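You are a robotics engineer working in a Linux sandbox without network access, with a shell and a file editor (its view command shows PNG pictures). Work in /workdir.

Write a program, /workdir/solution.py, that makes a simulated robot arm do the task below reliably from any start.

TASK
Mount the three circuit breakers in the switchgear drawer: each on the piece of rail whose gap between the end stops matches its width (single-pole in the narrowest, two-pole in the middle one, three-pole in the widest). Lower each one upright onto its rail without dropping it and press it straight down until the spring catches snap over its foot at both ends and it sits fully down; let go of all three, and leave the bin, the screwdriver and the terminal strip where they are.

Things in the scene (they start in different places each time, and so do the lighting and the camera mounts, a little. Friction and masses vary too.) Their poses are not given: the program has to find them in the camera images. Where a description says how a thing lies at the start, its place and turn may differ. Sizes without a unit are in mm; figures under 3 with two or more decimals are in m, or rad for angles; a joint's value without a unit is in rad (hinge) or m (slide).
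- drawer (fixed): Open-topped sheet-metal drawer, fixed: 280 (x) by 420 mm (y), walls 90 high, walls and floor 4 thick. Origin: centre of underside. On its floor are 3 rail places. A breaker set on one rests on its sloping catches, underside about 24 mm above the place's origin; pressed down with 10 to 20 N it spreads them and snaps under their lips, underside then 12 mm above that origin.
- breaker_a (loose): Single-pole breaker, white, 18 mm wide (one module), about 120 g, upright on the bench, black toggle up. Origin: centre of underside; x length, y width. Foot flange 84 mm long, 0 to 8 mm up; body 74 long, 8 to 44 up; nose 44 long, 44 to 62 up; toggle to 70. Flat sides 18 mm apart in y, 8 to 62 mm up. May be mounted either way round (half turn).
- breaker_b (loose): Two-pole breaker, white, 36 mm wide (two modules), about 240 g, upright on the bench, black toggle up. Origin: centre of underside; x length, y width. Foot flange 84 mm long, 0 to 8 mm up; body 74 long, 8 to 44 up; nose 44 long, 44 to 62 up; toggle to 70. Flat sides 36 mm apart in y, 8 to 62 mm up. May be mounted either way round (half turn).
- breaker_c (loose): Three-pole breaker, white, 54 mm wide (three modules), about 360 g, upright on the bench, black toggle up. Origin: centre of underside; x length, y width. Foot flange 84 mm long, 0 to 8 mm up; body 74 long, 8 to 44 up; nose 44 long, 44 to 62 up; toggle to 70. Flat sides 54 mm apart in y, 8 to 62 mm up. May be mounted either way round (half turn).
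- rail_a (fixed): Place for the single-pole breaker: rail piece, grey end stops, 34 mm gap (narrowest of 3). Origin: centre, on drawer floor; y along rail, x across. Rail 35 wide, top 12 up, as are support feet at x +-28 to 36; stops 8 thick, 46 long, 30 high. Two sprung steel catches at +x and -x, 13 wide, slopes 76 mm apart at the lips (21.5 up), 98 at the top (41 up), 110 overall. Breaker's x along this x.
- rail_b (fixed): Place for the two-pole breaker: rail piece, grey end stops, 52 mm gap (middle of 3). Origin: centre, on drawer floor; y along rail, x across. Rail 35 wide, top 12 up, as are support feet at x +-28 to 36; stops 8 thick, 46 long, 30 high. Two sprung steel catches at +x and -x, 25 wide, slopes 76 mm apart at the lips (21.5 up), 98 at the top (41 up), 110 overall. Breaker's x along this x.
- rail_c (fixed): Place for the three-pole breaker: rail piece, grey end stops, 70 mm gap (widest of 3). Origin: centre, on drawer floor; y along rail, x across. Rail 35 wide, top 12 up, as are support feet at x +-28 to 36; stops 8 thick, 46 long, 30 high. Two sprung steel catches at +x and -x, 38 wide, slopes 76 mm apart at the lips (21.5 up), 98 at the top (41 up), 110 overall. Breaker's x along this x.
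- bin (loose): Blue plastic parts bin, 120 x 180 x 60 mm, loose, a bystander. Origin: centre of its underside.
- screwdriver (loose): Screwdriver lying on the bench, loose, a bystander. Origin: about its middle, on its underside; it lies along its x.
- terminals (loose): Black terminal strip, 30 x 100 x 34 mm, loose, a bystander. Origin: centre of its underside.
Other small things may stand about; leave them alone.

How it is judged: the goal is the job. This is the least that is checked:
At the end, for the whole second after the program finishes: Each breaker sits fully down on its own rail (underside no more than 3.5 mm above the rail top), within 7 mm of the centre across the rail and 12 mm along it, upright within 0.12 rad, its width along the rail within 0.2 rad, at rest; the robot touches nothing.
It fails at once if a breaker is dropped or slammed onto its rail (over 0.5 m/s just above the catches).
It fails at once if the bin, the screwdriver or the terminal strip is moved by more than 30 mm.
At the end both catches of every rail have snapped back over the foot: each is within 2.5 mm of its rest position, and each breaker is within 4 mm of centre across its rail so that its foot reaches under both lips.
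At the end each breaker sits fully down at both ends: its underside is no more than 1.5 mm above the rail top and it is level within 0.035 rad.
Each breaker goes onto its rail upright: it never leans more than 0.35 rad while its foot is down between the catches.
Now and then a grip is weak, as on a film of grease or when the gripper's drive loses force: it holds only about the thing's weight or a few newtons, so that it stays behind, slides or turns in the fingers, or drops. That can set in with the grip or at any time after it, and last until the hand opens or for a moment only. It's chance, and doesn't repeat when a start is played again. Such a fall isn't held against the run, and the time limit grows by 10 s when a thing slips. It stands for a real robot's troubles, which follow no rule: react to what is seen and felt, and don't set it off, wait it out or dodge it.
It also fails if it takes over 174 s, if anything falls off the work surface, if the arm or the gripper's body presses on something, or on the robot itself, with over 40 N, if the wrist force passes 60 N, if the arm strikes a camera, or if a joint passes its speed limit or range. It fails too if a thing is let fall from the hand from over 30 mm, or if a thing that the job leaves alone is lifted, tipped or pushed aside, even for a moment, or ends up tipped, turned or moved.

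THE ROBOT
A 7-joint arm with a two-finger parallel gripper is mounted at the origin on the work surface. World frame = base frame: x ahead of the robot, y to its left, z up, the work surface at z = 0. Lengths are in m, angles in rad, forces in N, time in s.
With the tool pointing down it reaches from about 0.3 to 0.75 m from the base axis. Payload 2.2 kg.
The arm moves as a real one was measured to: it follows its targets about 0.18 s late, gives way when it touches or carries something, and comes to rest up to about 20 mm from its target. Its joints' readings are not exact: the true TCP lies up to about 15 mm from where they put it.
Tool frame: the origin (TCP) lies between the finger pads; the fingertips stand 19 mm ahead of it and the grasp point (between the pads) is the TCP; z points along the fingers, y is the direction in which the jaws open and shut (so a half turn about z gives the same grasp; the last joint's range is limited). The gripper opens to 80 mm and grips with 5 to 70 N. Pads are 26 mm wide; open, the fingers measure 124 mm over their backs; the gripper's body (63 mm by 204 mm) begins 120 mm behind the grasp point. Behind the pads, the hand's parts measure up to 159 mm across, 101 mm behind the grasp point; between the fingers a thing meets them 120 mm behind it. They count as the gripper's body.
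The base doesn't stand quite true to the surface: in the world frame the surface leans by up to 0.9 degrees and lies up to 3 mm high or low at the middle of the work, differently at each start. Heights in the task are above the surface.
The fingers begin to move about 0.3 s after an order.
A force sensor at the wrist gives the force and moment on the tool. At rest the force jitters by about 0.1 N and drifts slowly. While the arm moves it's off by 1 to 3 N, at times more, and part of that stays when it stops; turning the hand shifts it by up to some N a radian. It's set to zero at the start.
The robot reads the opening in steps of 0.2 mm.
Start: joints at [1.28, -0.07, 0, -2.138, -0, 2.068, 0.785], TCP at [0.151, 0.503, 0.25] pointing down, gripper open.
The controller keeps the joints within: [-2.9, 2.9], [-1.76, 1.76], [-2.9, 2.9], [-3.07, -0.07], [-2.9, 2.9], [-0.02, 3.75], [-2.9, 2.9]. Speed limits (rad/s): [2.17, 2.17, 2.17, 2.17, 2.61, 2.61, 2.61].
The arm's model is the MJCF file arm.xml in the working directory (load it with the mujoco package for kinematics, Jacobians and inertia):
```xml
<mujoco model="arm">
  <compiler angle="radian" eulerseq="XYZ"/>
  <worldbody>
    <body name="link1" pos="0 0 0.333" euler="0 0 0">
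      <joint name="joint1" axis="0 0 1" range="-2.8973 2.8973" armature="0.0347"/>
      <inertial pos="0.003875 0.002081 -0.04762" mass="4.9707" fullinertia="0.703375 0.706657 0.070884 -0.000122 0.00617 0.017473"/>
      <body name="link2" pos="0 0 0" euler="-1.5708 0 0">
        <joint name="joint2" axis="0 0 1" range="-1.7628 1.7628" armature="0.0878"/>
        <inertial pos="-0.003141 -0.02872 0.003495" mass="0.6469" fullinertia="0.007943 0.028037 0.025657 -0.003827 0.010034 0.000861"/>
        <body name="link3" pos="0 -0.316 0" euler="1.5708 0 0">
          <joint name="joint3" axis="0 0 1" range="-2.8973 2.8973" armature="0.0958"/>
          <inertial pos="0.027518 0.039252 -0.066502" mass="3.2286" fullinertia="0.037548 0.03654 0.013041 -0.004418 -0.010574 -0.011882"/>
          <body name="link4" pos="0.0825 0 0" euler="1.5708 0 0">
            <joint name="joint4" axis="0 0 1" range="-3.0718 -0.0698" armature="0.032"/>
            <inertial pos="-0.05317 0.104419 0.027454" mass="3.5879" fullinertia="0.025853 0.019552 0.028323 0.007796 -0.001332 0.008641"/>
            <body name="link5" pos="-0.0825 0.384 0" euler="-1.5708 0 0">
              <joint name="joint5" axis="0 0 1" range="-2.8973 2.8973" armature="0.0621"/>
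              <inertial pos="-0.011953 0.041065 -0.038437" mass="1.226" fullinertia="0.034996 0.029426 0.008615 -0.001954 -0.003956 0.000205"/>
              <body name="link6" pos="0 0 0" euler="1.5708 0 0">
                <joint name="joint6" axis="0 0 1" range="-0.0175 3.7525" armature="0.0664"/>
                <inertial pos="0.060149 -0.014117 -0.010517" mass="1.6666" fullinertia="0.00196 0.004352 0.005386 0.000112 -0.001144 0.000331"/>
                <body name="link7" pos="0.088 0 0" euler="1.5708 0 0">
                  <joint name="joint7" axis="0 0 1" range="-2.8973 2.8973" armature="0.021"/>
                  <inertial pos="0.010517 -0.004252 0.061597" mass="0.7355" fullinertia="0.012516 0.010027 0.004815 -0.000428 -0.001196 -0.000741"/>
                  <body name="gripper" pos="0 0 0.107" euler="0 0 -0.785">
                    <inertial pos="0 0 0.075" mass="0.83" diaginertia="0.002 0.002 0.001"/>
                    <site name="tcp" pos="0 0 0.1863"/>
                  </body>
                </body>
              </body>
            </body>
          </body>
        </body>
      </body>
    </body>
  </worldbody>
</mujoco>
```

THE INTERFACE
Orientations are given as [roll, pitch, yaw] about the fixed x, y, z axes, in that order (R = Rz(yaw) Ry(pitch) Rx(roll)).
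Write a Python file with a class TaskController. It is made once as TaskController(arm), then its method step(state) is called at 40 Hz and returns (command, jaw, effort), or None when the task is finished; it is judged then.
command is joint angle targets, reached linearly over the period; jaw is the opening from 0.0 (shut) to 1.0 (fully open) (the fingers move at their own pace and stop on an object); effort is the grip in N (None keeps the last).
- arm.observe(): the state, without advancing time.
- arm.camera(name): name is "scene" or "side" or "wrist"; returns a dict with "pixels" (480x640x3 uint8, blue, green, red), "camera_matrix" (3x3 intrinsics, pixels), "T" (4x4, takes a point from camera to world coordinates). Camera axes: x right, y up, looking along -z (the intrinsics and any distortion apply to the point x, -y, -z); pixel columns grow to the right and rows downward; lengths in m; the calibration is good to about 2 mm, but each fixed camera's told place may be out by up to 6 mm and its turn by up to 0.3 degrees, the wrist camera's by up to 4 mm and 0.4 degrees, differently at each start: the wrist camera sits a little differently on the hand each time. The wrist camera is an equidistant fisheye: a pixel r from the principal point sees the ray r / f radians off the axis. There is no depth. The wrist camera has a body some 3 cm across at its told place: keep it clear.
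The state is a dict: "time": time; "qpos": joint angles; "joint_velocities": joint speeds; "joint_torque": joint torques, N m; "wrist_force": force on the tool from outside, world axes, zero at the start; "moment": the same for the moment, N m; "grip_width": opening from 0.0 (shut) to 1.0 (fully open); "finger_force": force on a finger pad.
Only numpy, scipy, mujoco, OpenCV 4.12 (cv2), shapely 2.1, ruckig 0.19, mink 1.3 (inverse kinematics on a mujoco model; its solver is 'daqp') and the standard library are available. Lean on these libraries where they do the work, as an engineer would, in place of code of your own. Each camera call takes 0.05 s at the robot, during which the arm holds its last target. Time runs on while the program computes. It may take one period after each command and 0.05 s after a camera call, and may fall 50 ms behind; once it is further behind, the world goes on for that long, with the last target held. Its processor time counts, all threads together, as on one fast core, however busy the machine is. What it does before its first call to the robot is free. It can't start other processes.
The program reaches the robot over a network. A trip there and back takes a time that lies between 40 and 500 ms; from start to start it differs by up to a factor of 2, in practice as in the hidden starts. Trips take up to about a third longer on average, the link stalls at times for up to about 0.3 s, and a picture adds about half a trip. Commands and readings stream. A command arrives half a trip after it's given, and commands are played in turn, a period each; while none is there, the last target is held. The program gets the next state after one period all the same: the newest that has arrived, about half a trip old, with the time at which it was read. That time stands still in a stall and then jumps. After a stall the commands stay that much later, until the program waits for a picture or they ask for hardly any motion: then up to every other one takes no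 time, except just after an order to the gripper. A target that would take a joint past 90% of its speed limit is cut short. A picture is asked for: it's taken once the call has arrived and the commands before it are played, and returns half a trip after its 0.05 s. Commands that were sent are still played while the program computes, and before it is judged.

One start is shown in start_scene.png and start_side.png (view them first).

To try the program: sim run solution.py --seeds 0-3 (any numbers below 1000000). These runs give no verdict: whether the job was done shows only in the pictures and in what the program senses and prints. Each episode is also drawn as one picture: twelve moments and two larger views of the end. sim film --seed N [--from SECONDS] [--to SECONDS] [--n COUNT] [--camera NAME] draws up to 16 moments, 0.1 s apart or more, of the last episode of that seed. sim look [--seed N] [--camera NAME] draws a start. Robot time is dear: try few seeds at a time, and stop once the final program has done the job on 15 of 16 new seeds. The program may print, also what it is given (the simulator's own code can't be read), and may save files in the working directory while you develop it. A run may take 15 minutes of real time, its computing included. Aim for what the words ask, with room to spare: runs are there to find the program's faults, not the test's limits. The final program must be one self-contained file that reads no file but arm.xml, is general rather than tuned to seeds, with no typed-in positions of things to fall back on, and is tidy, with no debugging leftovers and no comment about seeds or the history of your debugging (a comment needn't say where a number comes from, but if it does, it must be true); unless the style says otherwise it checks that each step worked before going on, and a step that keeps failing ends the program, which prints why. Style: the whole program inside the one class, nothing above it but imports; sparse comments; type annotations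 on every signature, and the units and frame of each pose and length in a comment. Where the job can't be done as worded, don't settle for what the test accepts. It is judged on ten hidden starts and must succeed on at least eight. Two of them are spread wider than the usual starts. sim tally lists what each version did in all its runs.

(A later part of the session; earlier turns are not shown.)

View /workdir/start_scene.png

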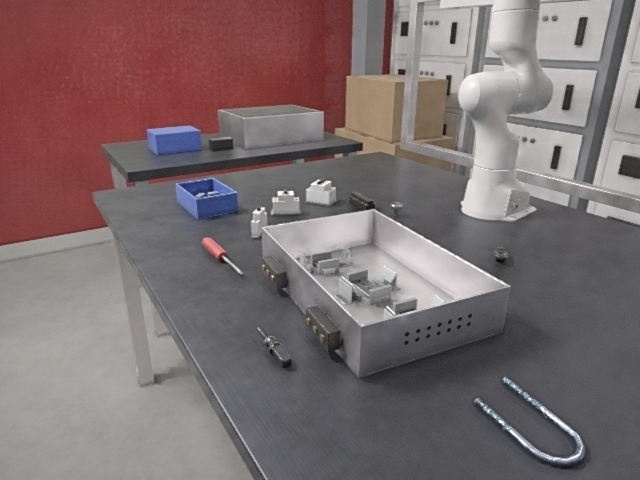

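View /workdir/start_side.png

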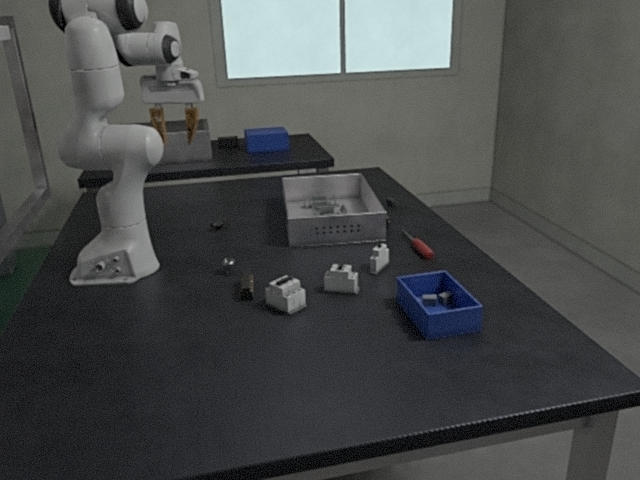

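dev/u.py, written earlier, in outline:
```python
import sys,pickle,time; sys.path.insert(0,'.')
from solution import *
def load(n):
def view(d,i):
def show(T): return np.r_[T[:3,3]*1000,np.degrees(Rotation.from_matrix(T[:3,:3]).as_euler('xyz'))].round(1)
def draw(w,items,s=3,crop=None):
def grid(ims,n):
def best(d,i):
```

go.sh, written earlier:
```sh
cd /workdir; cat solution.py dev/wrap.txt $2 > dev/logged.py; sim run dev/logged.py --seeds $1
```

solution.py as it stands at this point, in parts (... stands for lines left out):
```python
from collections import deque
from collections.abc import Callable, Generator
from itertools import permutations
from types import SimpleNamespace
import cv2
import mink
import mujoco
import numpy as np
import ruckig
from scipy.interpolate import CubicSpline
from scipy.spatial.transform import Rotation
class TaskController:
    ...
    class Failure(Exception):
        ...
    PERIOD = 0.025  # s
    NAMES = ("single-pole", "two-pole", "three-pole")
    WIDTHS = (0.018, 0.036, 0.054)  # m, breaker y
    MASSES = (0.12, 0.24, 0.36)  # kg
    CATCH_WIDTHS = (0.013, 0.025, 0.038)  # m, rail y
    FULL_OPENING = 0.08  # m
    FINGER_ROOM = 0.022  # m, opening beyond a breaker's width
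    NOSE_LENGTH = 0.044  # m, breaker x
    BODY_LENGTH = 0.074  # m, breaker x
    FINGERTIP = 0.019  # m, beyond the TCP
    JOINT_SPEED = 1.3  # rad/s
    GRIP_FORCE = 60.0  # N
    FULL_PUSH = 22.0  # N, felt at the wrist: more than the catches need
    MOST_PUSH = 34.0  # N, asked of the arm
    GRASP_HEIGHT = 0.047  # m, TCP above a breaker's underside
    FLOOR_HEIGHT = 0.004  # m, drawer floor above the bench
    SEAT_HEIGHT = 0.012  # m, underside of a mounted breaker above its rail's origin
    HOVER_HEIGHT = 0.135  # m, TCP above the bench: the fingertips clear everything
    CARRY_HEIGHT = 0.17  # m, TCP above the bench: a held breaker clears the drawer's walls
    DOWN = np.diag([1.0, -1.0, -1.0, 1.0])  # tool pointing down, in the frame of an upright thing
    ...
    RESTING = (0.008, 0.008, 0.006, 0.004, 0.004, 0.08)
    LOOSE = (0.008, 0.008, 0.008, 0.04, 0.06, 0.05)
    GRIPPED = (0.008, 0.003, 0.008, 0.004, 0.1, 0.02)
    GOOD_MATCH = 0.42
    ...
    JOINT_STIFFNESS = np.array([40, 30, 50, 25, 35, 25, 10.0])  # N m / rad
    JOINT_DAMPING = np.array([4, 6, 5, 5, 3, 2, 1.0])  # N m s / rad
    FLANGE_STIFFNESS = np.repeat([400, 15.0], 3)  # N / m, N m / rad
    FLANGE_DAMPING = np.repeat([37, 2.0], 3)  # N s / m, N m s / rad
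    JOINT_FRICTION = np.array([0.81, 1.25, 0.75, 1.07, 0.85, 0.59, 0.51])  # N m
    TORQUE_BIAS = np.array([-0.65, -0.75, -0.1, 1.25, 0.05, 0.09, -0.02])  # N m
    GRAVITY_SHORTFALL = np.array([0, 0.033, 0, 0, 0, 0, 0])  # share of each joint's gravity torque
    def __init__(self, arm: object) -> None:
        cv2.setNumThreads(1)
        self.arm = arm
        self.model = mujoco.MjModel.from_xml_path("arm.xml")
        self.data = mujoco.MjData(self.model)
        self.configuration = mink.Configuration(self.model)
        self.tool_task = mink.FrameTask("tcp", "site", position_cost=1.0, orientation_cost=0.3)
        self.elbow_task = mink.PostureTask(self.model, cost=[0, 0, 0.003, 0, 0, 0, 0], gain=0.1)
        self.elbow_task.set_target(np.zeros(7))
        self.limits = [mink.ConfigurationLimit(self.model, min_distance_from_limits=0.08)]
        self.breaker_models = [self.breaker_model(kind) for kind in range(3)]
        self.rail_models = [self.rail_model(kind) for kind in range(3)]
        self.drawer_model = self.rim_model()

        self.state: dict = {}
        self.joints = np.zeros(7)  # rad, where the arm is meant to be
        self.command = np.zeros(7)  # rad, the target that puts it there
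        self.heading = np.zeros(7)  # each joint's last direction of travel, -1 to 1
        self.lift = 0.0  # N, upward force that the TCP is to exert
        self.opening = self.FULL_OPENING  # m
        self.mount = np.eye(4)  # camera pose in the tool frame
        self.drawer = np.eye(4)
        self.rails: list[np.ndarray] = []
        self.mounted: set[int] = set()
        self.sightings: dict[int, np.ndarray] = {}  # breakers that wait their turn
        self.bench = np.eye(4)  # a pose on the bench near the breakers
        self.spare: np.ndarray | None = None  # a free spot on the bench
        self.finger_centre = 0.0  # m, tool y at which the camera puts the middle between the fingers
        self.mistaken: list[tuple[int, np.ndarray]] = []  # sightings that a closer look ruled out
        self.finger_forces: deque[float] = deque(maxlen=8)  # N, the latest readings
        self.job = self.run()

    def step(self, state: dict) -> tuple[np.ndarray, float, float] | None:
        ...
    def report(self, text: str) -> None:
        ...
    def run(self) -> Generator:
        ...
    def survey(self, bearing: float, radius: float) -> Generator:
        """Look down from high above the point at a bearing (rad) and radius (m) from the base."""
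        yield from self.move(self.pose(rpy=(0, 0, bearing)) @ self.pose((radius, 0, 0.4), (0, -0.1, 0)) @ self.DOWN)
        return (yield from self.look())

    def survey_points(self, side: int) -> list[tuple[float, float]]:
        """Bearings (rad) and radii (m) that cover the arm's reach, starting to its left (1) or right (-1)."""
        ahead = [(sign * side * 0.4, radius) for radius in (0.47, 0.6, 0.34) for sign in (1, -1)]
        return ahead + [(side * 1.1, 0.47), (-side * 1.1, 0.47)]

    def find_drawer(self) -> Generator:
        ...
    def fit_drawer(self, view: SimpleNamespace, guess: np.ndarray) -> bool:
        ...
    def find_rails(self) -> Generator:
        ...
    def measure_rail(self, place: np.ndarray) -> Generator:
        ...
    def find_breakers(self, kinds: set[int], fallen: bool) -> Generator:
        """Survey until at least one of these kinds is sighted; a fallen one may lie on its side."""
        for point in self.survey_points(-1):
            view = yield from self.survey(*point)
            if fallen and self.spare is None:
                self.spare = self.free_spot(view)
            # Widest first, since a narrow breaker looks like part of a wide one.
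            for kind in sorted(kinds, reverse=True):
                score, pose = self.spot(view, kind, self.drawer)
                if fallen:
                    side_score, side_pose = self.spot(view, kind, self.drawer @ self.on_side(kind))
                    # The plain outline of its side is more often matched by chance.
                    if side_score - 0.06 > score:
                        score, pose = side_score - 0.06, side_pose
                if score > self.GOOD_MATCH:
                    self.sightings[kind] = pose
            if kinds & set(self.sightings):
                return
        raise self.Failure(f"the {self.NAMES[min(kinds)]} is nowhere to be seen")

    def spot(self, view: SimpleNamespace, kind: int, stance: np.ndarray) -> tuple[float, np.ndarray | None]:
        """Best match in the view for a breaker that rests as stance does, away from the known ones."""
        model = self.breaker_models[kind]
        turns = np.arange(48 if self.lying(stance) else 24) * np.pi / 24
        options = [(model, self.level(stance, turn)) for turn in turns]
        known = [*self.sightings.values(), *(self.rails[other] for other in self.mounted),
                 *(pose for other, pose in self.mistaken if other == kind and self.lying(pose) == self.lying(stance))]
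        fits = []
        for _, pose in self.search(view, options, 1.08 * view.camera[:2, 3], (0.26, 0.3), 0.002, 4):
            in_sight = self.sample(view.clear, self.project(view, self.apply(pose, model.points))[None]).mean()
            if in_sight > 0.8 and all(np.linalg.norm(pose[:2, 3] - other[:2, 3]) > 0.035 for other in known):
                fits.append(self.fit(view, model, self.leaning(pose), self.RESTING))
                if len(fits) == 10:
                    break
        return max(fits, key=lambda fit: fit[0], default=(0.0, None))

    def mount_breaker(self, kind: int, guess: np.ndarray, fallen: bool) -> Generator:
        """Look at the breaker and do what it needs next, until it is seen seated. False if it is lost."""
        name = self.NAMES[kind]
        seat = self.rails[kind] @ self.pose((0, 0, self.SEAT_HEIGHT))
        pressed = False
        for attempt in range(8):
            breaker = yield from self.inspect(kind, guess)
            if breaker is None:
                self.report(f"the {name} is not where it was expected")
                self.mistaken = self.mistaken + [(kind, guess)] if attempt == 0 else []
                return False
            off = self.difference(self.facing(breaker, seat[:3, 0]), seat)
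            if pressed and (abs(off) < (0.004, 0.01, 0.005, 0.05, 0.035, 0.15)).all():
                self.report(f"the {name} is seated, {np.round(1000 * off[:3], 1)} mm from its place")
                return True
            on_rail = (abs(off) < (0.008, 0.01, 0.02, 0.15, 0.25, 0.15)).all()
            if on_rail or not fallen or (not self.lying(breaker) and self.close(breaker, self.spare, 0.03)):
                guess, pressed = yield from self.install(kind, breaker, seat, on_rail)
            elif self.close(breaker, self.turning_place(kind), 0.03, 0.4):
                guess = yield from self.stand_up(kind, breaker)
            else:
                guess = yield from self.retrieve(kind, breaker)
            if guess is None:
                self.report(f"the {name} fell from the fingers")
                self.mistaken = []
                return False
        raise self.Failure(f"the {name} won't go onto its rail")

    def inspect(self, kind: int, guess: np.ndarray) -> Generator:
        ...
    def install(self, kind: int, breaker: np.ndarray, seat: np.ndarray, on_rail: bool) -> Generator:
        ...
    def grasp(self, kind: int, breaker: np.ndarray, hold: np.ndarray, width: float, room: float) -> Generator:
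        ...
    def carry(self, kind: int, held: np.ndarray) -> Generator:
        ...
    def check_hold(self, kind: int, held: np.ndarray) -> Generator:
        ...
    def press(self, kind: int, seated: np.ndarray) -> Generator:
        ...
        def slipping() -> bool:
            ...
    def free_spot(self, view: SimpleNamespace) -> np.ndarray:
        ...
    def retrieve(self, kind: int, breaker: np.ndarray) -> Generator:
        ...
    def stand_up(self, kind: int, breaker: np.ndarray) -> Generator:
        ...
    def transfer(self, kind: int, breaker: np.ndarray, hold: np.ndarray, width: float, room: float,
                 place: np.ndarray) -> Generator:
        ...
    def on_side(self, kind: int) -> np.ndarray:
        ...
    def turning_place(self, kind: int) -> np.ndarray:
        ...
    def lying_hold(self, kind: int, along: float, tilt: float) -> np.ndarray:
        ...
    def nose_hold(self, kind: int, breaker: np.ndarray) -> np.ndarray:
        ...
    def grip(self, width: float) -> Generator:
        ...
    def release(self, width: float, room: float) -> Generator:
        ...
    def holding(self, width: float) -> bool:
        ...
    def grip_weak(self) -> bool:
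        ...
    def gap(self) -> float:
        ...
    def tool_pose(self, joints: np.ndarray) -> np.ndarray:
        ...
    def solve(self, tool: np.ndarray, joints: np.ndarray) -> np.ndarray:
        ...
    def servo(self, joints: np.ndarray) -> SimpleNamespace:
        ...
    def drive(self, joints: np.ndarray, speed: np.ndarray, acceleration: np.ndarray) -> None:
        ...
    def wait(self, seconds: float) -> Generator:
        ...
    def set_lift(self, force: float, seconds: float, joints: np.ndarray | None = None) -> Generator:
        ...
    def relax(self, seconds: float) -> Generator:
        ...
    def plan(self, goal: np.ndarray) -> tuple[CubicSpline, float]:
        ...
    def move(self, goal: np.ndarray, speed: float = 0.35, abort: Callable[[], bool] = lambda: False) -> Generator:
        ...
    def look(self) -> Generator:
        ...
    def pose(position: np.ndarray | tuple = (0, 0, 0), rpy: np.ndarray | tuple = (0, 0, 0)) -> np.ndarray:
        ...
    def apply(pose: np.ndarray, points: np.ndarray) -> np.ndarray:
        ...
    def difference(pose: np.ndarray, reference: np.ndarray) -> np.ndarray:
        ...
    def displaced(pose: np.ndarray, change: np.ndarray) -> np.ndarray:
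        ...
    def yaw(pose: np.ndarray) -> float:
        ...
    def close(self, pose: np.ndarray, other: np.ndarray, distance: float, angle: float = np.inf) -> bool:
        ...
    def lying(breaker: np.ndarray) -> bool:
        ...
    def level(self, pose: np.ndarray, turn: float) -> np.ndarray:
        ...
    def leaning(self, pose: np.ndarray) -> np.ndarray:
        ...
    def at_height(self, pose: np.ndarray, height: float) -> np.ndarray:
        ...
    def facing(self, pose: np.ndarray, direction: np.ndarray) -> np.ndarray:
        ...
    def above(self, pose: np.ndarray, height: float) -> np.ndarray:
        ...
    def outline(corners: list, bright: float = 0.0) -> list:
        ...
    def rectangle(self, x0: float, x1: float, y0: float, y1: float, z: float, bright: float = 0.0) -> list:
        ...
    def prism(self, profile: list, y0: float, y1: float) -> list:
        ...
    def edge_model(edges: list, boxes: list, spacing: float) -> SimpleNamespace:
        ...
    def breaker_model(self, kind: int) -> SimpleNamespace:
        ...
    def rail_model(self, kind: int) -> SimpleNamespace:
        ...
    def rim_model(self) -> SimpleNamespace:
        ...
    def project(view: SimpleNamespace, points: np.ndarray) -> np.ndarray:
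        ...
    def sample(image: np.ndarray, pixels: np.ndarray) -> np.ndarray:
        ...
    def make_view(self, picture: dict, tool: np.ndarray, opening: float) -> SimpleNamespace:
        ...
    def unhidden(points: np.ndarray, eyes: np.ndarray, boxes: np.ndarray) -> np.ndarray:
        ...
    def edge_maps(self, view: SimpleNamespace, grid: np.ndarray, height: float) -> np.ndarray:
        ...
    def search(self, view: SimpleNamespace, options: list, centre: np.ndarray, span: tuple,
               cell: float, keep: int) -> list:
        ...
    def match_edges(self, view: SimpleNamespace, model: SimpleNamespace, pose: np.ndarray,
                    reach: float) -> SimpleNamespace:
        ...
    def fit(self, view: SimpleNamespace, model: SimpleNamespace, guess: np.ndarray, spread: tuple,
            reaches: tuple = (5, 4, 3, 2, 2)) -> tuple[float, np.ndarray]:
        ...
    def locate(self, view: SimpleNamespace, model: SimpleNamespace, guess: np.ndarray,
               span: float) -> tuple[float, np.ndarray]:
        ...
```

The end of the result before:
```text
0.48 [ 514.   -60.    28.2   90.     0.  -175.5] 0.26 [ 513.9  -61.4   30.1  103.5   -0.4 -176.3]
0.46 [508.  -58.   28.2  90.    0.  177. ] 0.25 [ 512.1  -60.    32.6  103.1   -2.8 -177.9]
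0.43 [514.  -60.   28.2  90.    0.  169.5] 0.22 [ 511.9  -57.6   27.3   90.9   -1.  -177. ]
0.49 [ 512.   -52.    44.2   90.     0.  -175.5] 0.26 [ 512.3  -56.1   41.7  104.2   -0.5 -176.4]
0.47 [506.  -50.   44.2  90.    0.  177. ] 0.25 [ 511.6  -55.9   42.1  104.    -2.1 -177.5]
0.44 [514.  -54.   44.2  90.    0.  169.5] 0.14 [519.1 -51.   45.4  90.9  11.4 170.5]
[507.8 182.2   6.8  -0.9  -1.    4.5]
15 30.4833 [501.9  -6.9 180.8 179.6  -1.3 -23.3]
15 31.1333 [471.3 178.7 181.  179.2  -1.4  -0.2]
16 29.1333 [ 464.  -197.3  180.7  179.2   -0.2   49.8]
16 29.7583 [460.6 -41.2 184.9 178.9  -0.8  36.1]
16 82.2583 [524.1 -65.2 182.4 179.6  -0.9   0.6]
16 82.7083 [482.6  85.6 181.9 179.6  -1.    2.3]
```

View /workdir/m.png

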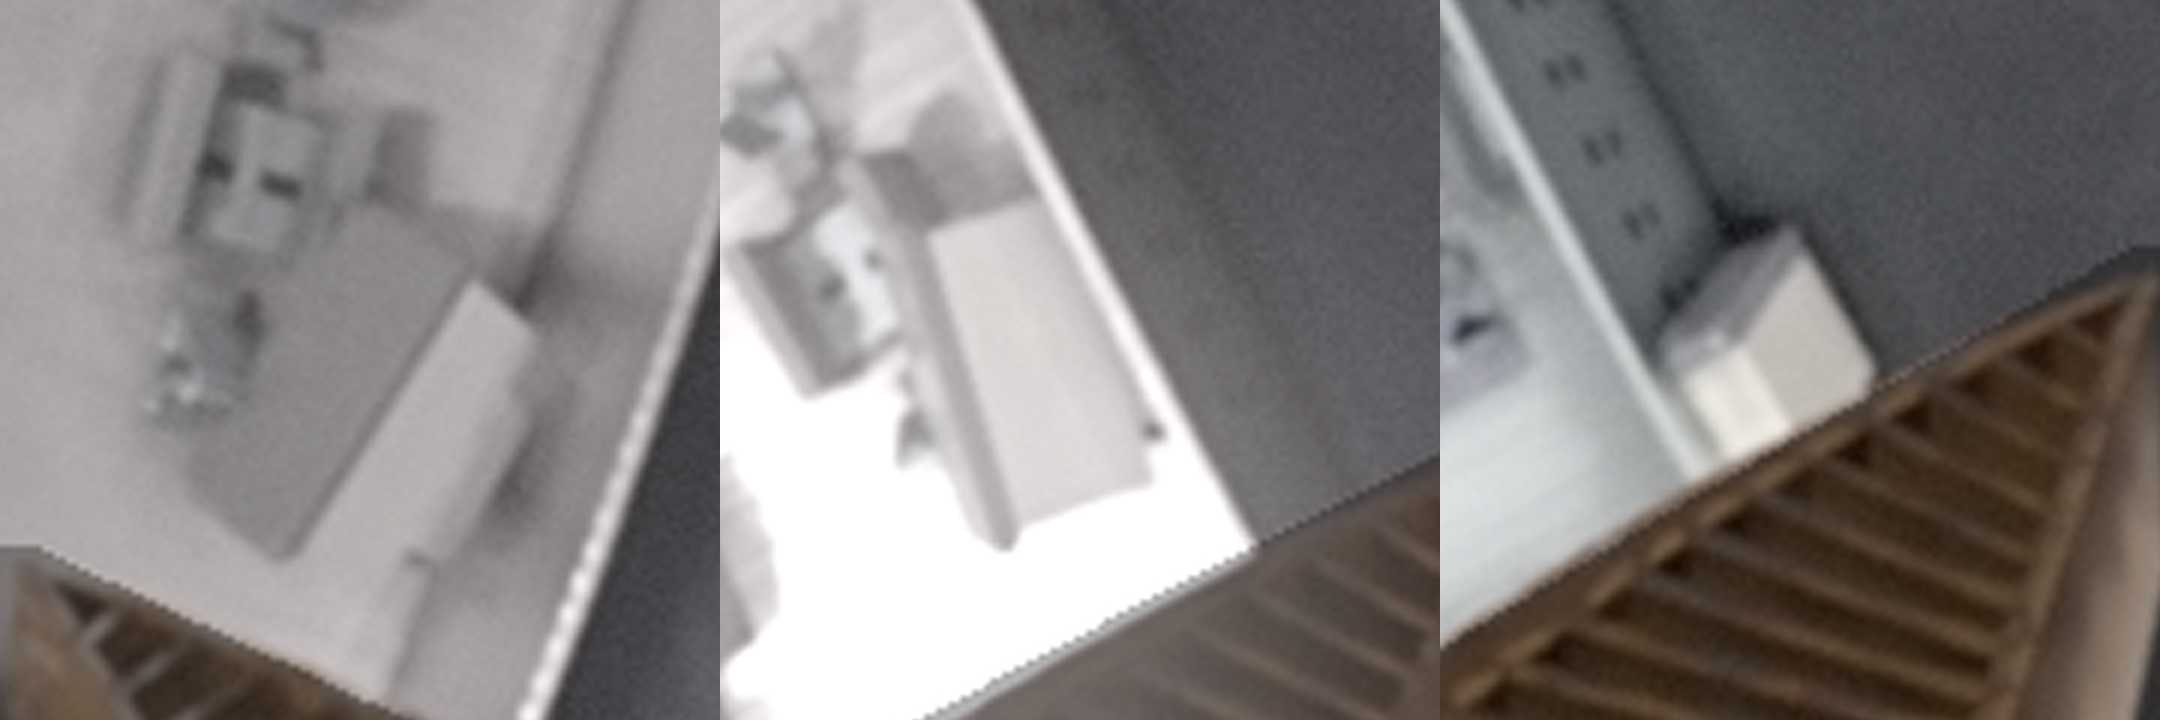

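```bash
cd /workdir; python - <<'EOF'
s=open('solution.py').read()
def rep(a,b):
    global s
    assert a in s,a
    s=s.replace(a,b)
rep('''                    side_score, side_pose = self.spot(view, kind, self.drawer @ self.on_side(kind))
                    # The plain outline of its side is more often matched by chance.
                    if side_score - 0.06 > score:
                        score, pose = side_score - 0.06, side_pose
''','''                    on_side = self.spot(view, kind, self.drawer @ self.on_side(kind))
                    score, pose = max((score, pose), on_side, key=lambda match: match[0])
''')
rep('''            if in_sight > 0.8 and all(np.linalg.norm(pose[:2, 3] - other[:2, 3]) > 0.035 for other in known):
''','''            if in_sight < 0.7 or any(np.linalg.norm(pose[:2, 3] - other[:2, 3]) < 0.035 for other in known):
                continue
            if not self.lying(pose) or self.plain_side(view, kind, pose):
''')
rep('''    def mount_breaker(''','''    def plain_side(self, view: SimpleNamespace, kind: int, breaker: np.ndarray) -> bool:
        """Whether the picture is blank where a lying breaker's side would be: its outline alone can match by chance."""
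        face = np.stack(np.meshgrid(np.linspace(-0.028, 0.028, 15), self.WIDTHS[kind] / 2, np.linspace(0.016, 0.037, 7)), -1)
        slope = np.linalg.norm(self.sample(view.gradient, self.project(view, self.apply(breaker, face[0]))), axis=2)
        return np.mean(slope < 3) > 0.85

    def mount_breaker(''')
rep('''        yield from self.move(self.pose(rpy=(0, 0, bearing))''','''        self.opening = self.FULL_OPENING
        yield from self.move(self.pose(rpy=(0, 0, bearing))''')
rep("(0.47, 0.6, 0.34)","(0.47, 0.34, 0.6)")
open('solution.py','w').write(s)
EOF
python - <<'EOF'
import sys; sys.path.insert(0,'dev')
from u import *
for n,I in ((12,(-1,-2)),(11,(-1,-2)),(13,(-1,-2)),(14,(13,22)),(15,(14,15,16)),(16,(30,31,32,33)),(9,(8,))):
  d=load(n)
  for i in I:
    w=view(d,i);print(n,i,[(round(s,2),None if T is None else show(T)[[0,1,2,5]].tolist()) for k in (0,1) for s,T in [c.spot(w,k,c.drawer@c.on_side(k))]])
EOF
(cat dev/drop.txt; echo "SKIP=(2,); WHEN=(0.5,0.9)") > dev/d1.txt; bash dev/go.sh 8-9 dev/d1.txt
```

```text
12 -1 [(0.69, [528.3, -94.7, 20.3, -127.8]), (0.64, [374.2, -173.7, 32.8, -132.5])]
12 -2 [(0.42, [535.0, -86.5, 25.5, -126.6]), (0.34, [534.0, -82.4, 25.7, -127.5])]
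11 -1 [(0.68, [466.1, -223.3, 38.0, -41.2]), (0.63, [466.1, -223.2, 32.0, -41.2])]
11 -2 [(0.37, [412.1, 406.5, 14.7, -176.5]), (0.34, [387.3, 397.0, 25.4, -176.6])]
13 -1 [(0.68, [485.6, -220.8, 24.2, 67.8]), (0.65, [485.6, -220.7, 17.9, 67.8])]
13 -2 [(0.38, [467.0, 279.0, 18.7, 83.3]), (0.38, [466.7, 274.8, 29.5, 83.3])]
14 13 [(0.63, [387.6, -187.1, 30.5, -145.8]), (0.56, [388.6, -188.4, 30.2, -145.8])]
14 22 [(0.64, [481.0, -176.2, 38.7, -14.3]), (0.63, [481.1, -176.3, 35.0, -14.3])]
15 14 [(0.35, [485.1, -13.5, 15.0, -176.7]), (0.34, [484.9, -19.1, 21.5, -177.0])]
15 15 [(0.34, [463.6, 409.8, 13.9, -176.5]), (0.34, [396.6, 398.3, 22.5, -176.4])]
15 16 [(0.42, [629.5, -394.7, 14.0, -83.0]), (0.43, [630.7, -405.1, 22.7, -82.9])]
16 30 [(0.26, [638.4, 80.2, 14.9, 94.7]), (0.19, [672.0, -370.7, 24.5, 150.8])]
16 31 [(0.31, [475.8, -27.0, 15.8, 4.1]), (0.27, [587.3, 512.5, 25.7, 82.3])]
16 32 [(0.37, [576.6, -548.3, 15.7, 156.3]), (0.23, [820.7, -73.0, 26.3, 74.7])]
16 33 [(0.44, [624.5, 73.4, 12.5, 94.1]), (0.41, [621.8, 108.7, 20.5, 94.0])]
9 8 [(0.34, [735.0, 39.7, 19.1, 85.2]), (0.2, [768.3, -88.0, 30.2, 78.4])]
seed 8: ran (171.69 s, 6.98 s of it while the program computed)
  peaks (forces smoothed over 0.04 s; joint_speed as a share of its limit): {'wrist_N': 26.34, 'joint_speed': 0.5}
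  printed:
      16.9 s  [7] rails matched [0.44 0.48 0.46]
      27.3 s  [12] drop 1 in 0.6
      31.4 s  [13] the two-pole fell from the fingers
      37.0 s  [15] taking the two-pole to a free spot
      52.7 s  [19] standing the two-pole up
      90.6 s  [28] the two-pole is seated, [ 0.3 -1.1  0.5] mm from its place
      98.9 s  [32] drop 0 in 0.65
     102.9 s  [33] the single-pole fell from the fingers
     108.2 s  [35] taking the single-pole to a free spot
     114.6 s  [38] the single-pole fell from the fingers
     119.4 s  [40] taking the single-pole to a free spot
     132.0 s  [44] standing the single-pole up
    saved 18
     169.9 s  [53] the single-pole is seated, [ 0.6 -0.3  0.1] mm from its place
     169.9 s  [53] all three breakers are mounted
    saved 19
seed 9: ran (181.62 s, 7.52 s of it while the program computed)
  peaks (forces smoothed over 0.04 s; joint_speed as a share of its limit): {'wrist_N': 27.13, 'joint_speed': 0.5}
  printed:
      17.6 s  [7] rails matched [0.43 0.53 0.52]
      27.9 s  [12] drop 1 in 0.825
      31.6 s  [13] the two-pole fell from the fingers
      37.0 s  [15] taking the two-pole to a free spot
      52.8 s  [19] standing the two-pole up
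      91.8 s  [29] the two-pole is seated, [ 0.4 -1.8  0.7] mm from its place
     100.0 s  [33] drop 0 in 0.75
     103.6 s  [34] the single-pole fell from the fingers
     109.3 s  [36] taking the single-pole to a free spot
     113.4 s  [39] missed the single-pole
     115.7 s  [40] taking the single-pole to a free spot
     128.5 s  [44] standing the single-pole up
     136.3 s  [47] the single-pole fell from the fingers
     142.1 s  [49] standing the single-pole up
    saved 17
     179.7 s  [58] the single-pole is seated, [-0.4 -0.4 -0.4] mm from its place
     179.7 s  [58] all three breakers are mounted
    saved 20
seed 8 drawn, picture: /workdir/pics/film_19_8.png
seed 9 drawn, picture: /workdir/pics/film_19_9.png
2 run
```

```bash
cd /workdir; python - <<'EOF'
import sys; sys.path.insert(0,'dev')
from u import *
ims=[]
for n,I,T in ((19,(35,36,37,41,42,45,46),((111.2,113.2),)),(20,(36,37,38,39,41,42,45,46,50,51),((133,135),))):
  d=load(n)
  for i in I:
    f=sorted([f for f in d['fits'] if f[0]==i],key=lambda f:-f[3]);v=d['views'][i]
    print(n,i,round(v['state']['time'],1),show(v['tool']),(c.difference(v['tool'],c.tool_pose(v['joints']))*1000)[:3].round(1),v['state']['wrist_force'].round(1),(round(f[0][3],2),show(f[0][4]),'tip in body',(c.apply(np.linalg.inv(f[0][4])@v['tool'],np.array([0,0,.019]))*1000).round(1)) if f else '')
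  for t in T: trace(d,*t,5)
grid([draw(view(load(n),i),best(load(n),i),2,(170,470,130,400)) for n,i in ((19,37),(19,42),(19,46),(20,38),(20,46),(20,51))],3)
EOF
```

View /workdir/m.png

```text
19 35 108.2 [ 412.5 -354.4  146.5 -179.3   -0.5  -82.2] [ 0.2  0.2 -0.7] [1.9 4.3 0.1] (0.6, array([ 409.3, -288.5,   17.5,   89.8,    0. ,    8.1]), 'tip in body', array([ -5.9, 109.8,  66.3]))
19 36 109.8 [ 415.5 -348.4   93.6 -179.3   -0.5  -81.9] [-0.2  0.4 -0.6] [1.8 4.5 0.1] (0.54, array([ 410.5, -287.3,   17.8,   90. ,   -0.7,    8.1]), 'tip in body', array([-2.8, 56.8, 61.3]))
19 37 111.4 [ 418.4 -348.1   24.8 -179.3   -0.5  -81.9] [ 0.4 -0.2 -1.5] [1.1 4.6 1.1] (0.53, array([ 411.6, -285.3,   17. ,   90.6,   -0.6,    7.9]), 'tip in body', array([ -1.7, -10.5,  63.5]))
19 41 121.1 [ 425.2 -346.    93.9 -179.4   -0.6  -74.4] [-0.3  0.3 -0.6] [ 1.5  4.2 -0.1] (0.54, array([ 412.2, -286.5,   18.1,   89.8,   -0.5,   15.5]), 'tip in body', array([-2.7, 56.7, 61.2]))
19 42 122.6 [ 427.9 -345.8   25.  -179.4   -0.6  -74.6] [ 0.4 -0.2 -1.3] [0.9 4.5 0.7] (0.51, array([ 413.2, -284.5,   17.1,   90.3,   -0.3,   15.4]), 'tip in body', array([ -1.9, -10.8,  63.3]))
19 45 134.1 [ 533.8 -160.6   76.9 -178.9   39.8 -100.8] [ 0.2 -0.8 -0.9] [2.5 3.  1.2] (0.58, array([545.1, -84. ,  13.4,  90.5,   0.7, -10.8]), 'tip in body', array([ 3.1, 49.5, 64.8]))
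19 46 135.6 [ 537.8 -121.4   22.9 -178.8   39.6 -100.2] [ 0.4 -0.9 -1. ] [2.2 2.2 1.8] (0.54, array([547.1, -81.3,  13.4,  90.6,   0.3, -11.1]), 'tip in body', array([-1.2, -4.7, 29.1]))
111.48 [ 418.4 -348.1   24.8 -179.3   -0.5  -81.9] ref [ 418.4 -348.    24.5] [0.8 4.3 1.2] [ 0.25  0.27 -0.03] 0.0 59.9 0.6
111.61 [ 418.4 -348.1   24.8 -179.3   -0.5  -81.9] ref [ 418.4 -348.1   24.8] [0.9 4.7 1.2] [0.26 0.27 0.  ] 0.0 59.9 0.6
111.73 [ 418.4 -348.1   24.8 -179.3   -0.5  -81.9] ref [ 418.4 -348.1   24.8] [0.9 4.8 1.4] [ 0.27  0.27 -0.01] 0.0 59.9 0.6
111.86 [ 418.5 -348.2   24.9 -179.3   -0.5  -81.9] ref [ 418.4 -348.1   24.8] [1.  4.6 0.9] [ 0.26  0.29 -0.02] 0.0 59.9 0.6
111.98 [ 418.5 -348.2   24.9 -179.3   -0.5  -81.9] ref [ 418.4 -348.1   24.8] [1.  4.8 1.3] [ 0.27  0.31 -0.01] 0.0 59.9 0.5
112.11 [ 418.5 -348.2   24.9 -179.3   -0.5  -82. ] ref [ 418.4 -348.1   24.8] [0.5 3.6 1.2] [ 0.06  0.35 -0.  ] 0.0 57.4 0.5
112.23 [ 418.9 -348.5   25.2 -179.3   -0.5  -82. ] ref [ 418.4 -348.1   24.8] [1.7 4.  0.3] [0.1  0.04 0.  ] 0.0 46.1 0.1
112.36 [ 419.  -348.6   25.3 -179.3   -0.5  -81.9] ref [ 418.4 -348.1   24.8] [1.5 3.9 0.1] [0.08 0.05 0.01] 0.0 37.0 60.0
112.48 [ 419.1 -348.6   25.3 -179.3   -0.5  -81.9] ref [ 418.4 -348.1   24.8] [1.6 4.4 0.5] [ 0.16  0.06 -0.01] 0.6 39.0 25.1
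112.61 [ 419.2 -348.6   25.3 -179.3   -0.5  -81.9] ref [ 418.4 -348.1   25. ] [1.9 4.1 0.2] [0.08 0.03 0.  ] 1.2 42.3 6.8
112.73 [ 419.2 -348.6   25.3 -179.3   -0.5  -81.9] ref [ 418.4 -348.1   28.8] [1.7 4.3 0. ] [0.07 0.03 0.  ] 1.2 42.3 6.7
112.86 [ 419.3 -348.7   25.4 -179.3   -0.5  -81.9] ref [ 418.2 -348.    41.9] [ 1.8  4.2 -0.2] [ 0.13  0.04 -0.01] 1.2 42.3 6.7
112.98 [ 419.8 -349.1   26.7 -179.2   -0.6  -81.9] ref [ 417.9 -347.9   66. ] [ 2.1  4.1 -1.1] [ 0.05 -0.04  0.  ] 1.2 42.3 6.7
113.11 [ 419.3 -348.6   35.7 -179.3   -0.5  -81.9] ref [ 417.5 -347.7   96.2] [ 1.1  4.8 -3.6] [0.12 0.   0.  ] 1.2 41.9 6.7
20 36 109.3 [ 497.3 -378.8  150.3 -178.8   -0.  -129.7] [ 0.5  0.8 -0.2] [-2.4  1.  -0.2] (0.51, array([ 536.8, -324.8,   18.3,   89.3,   -1.3,  -38.9]), 'tip in body', array([  6. , 112.1,  68.3]))
20 37 110.9 [ 497.  -371.1   93.5 -178.8   -0.1 -128.9] [ 0.   1.3 -0.2] [-2.6  0.9 -0.1] (0.49, array([ 537.9, -322.9,   18. ,   89.6,   -1.1,  -38.8]), 'tip in body', array([-0.3, 56. , 63.5]))
20 38 112.5 [ 507.2 -374.2   65.4 -177.     0.1 -128.8] [ -1.8  -8.2 -42.1] [-7.2  5.9 22.2] (0.5, array([ 537.4, -321.5,   17.5,   89.3,   -0.1,  -38.4]), 'tip in body', array([10.2, 28.1, 60.4]))
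20 39 113.4 [ 507.1 -374.1   65.1 -176.6   -0.  -128.5] [ -1.   -8.9 -42.3] [-6.4  4.2 21.5] (0.5, array([ 537.5, -321.2,   17.3,   89.6,    0. ,  -38.2]), 'tip in body', array([10. , 28.4, 60.5]))
20 41 117.4 [ 496.8 -371.7   91.6 -178.8   -0.1 -129.1] [ 1.2  1.2 -0.1] [-2.3  1.2 -0.2] (0.5, array([ 537.8, -322.8,   17.8,   89.6,   -0.8,  -38.7]), 'tip in body', array([-0.3, 54.3, 64.2]))
20 42 118.9 [ 500.8 -369.9   26.3 -178.7   -0.1 -128.6] [-1.1  0.4 -3.4] [-4.   2.4  3. ] (0.51, array([ 538.4, -320.7,   17.8,   89.7,   -0.1,  -38.2]), 'tip in body', array([  1.3, -10.8,  61.8]))
20 45 130.6 [ 623.3 -189.9   79.6 -178.4   39.4 -101.7] [ 0.2 -0.3 -0.7] [-2.9  0.4 -0.4] (0.5, array([ 636.2, -108.6,   10.5,   89.8,    0.3,  -12.9]), 'tip in body', array([ 5.6, 54.2, 70.2]))
20 46 132.2 [ 629.2 -147.3   22.7 -178.4   39.3 -102. ] [-0.2 -0.9 -3.6] [-3.9 -0.4  2.9] (0.51, array([ 636.8, -108.3,   10.3,   87.5,    0.3,  -12.6]), 'tip in body', array([ 1.5, -3.5, 27.6]))
20 50 144.1 [ 637.7 -193.7   80.5 -178.5   39.2  -96.9] [ 0.3 -0.2 -0.7] [-2.9  0.3 -0.2] (0.48, array([ 643.6, -110.7,   10.2,   89.8,    0.5,   -7.5]), 'tip in body', array([ 4.8, 55.4, 71.2]))
20 51 145.7 [ 639.9 -150.9   21.  -178.5   39.   -96.7] [ 1.6 -0.6 -3.1] [-3.3 -0.6  2.3] (0.52, array([ 644.4, -110.4,   10.1,   87.4,    0.4,   -7.4]), 'tip in body', array([ 1.1, -5.2, 28.6]))
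133.03 [ 629.2 -147.5   22.7 -178.4   39.3 -102.1] ref [ 629.2 -147.3   22.7] [-4.2  0.8  3.1] [-0.47  0.51  0.29] 0.0 74.6 1.6
133.15 [ 629.3 -147.4   22.7 -178.4   39.3 -102.1] ref [ 629.2 -147.3   22.7] [-4.1  0.4  3.2] [-0.48  0.53  0.28] 0.0 70.8 60.9
133.28 [ 629.3 -147.4   22.7 -178.4   39.3 -102.1] ref [ 629.2 -147.3   22.7] [-2.7  0.6  1.2] [-0.93  0.18  0.02] 0.9 71.6 11.9
133.41 [ 629.3 -147.4   22.7 -178.4   39.3 -102.1] ref [ 629.2 -147.3   23.2] [-2.7  0.3  1.1] [-0.94  0.18  0.04] 1.2 72.4 7.5
133.53 [ 629.4 -147.4   22.6 -178.4   39.3 -102.1] ref [ 629.1 -147.2   28.4] [-2.9  0.2  1.1] [-0.92  0.17  0.04] 1.2 72.4 7.4
133.66 [ 629.4 -147.4   22.7 -178.4   39.3 -102.1] ref [ 628.8 -146.9   43.8] [-3.   0.3  0.9] [-0.97  0.27  0.09] 1.2 72.4 7.4
133.78 [ 629.7 -147.5   23.5 -178.3   39.3 -102. ] ref [ 628.3 -146.6   69.6] [-2.8  0.5 -1.3] [-1.27  0.3   0.05] 1.2 72.4 7.3
133.90 [ 629.5 -147.4   30.5 -178.3   39.3 -102. ] ref [ 627.7 -146.1  100.3] [-1.8  0.2 -2.5] [-1.35  0.24  0.02] 1.2 71.4 7.4
134.03 [ 628.9 -146.8   50.6 -178.4   39.2 -102. ] ref [ 627.2 -145.6  131.3] [-1.6  2.2 -1.2] [-1.24  0.26  0.04] 1.2 53.4 0.0
134.16 [ 628.8 -146.4   79.3 -178.3   39.3 -102. ] ref [ 626.7 -145.2  158.5] [-3.5  2.5 -2.9] [-1.18  0.23  0.03] 1.2 28.7 0.0
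134.28 [ 628.1 -146.1  110.8 -178.2   39.2 -102. ] ref [ 626.3 -145.   176.2] [-4.3 -0.6  0.6] [-1.15  0.23  0.05] 1.2 5.1 0.0
134.40 [ 627.1 -145.5  139.1 -178.3   39.2 -102.1] ref [ 626.2 -144.9  183. ] [-2.9  1.1 -0.3] [-1.13  0.23  0.04] 1.2 0.4 0.0
134.53 [ 626.4 -145.   166.4 -178.3   39.3 -102.1] ref [ 626.2 -144.8  183.9] [-2.9  1.3 -0.4] [-1.1   0.23  0.02] 1.2 0.4 0.0
134.65 [ 626.2 -144.9  181.  -178.3   39.3 -102.1] ref [ 626.2 -144.8  183.9] [-3.2  0.3  0.7] [-1.08  0.21  0.03] 1.2 0.4 0.0
```

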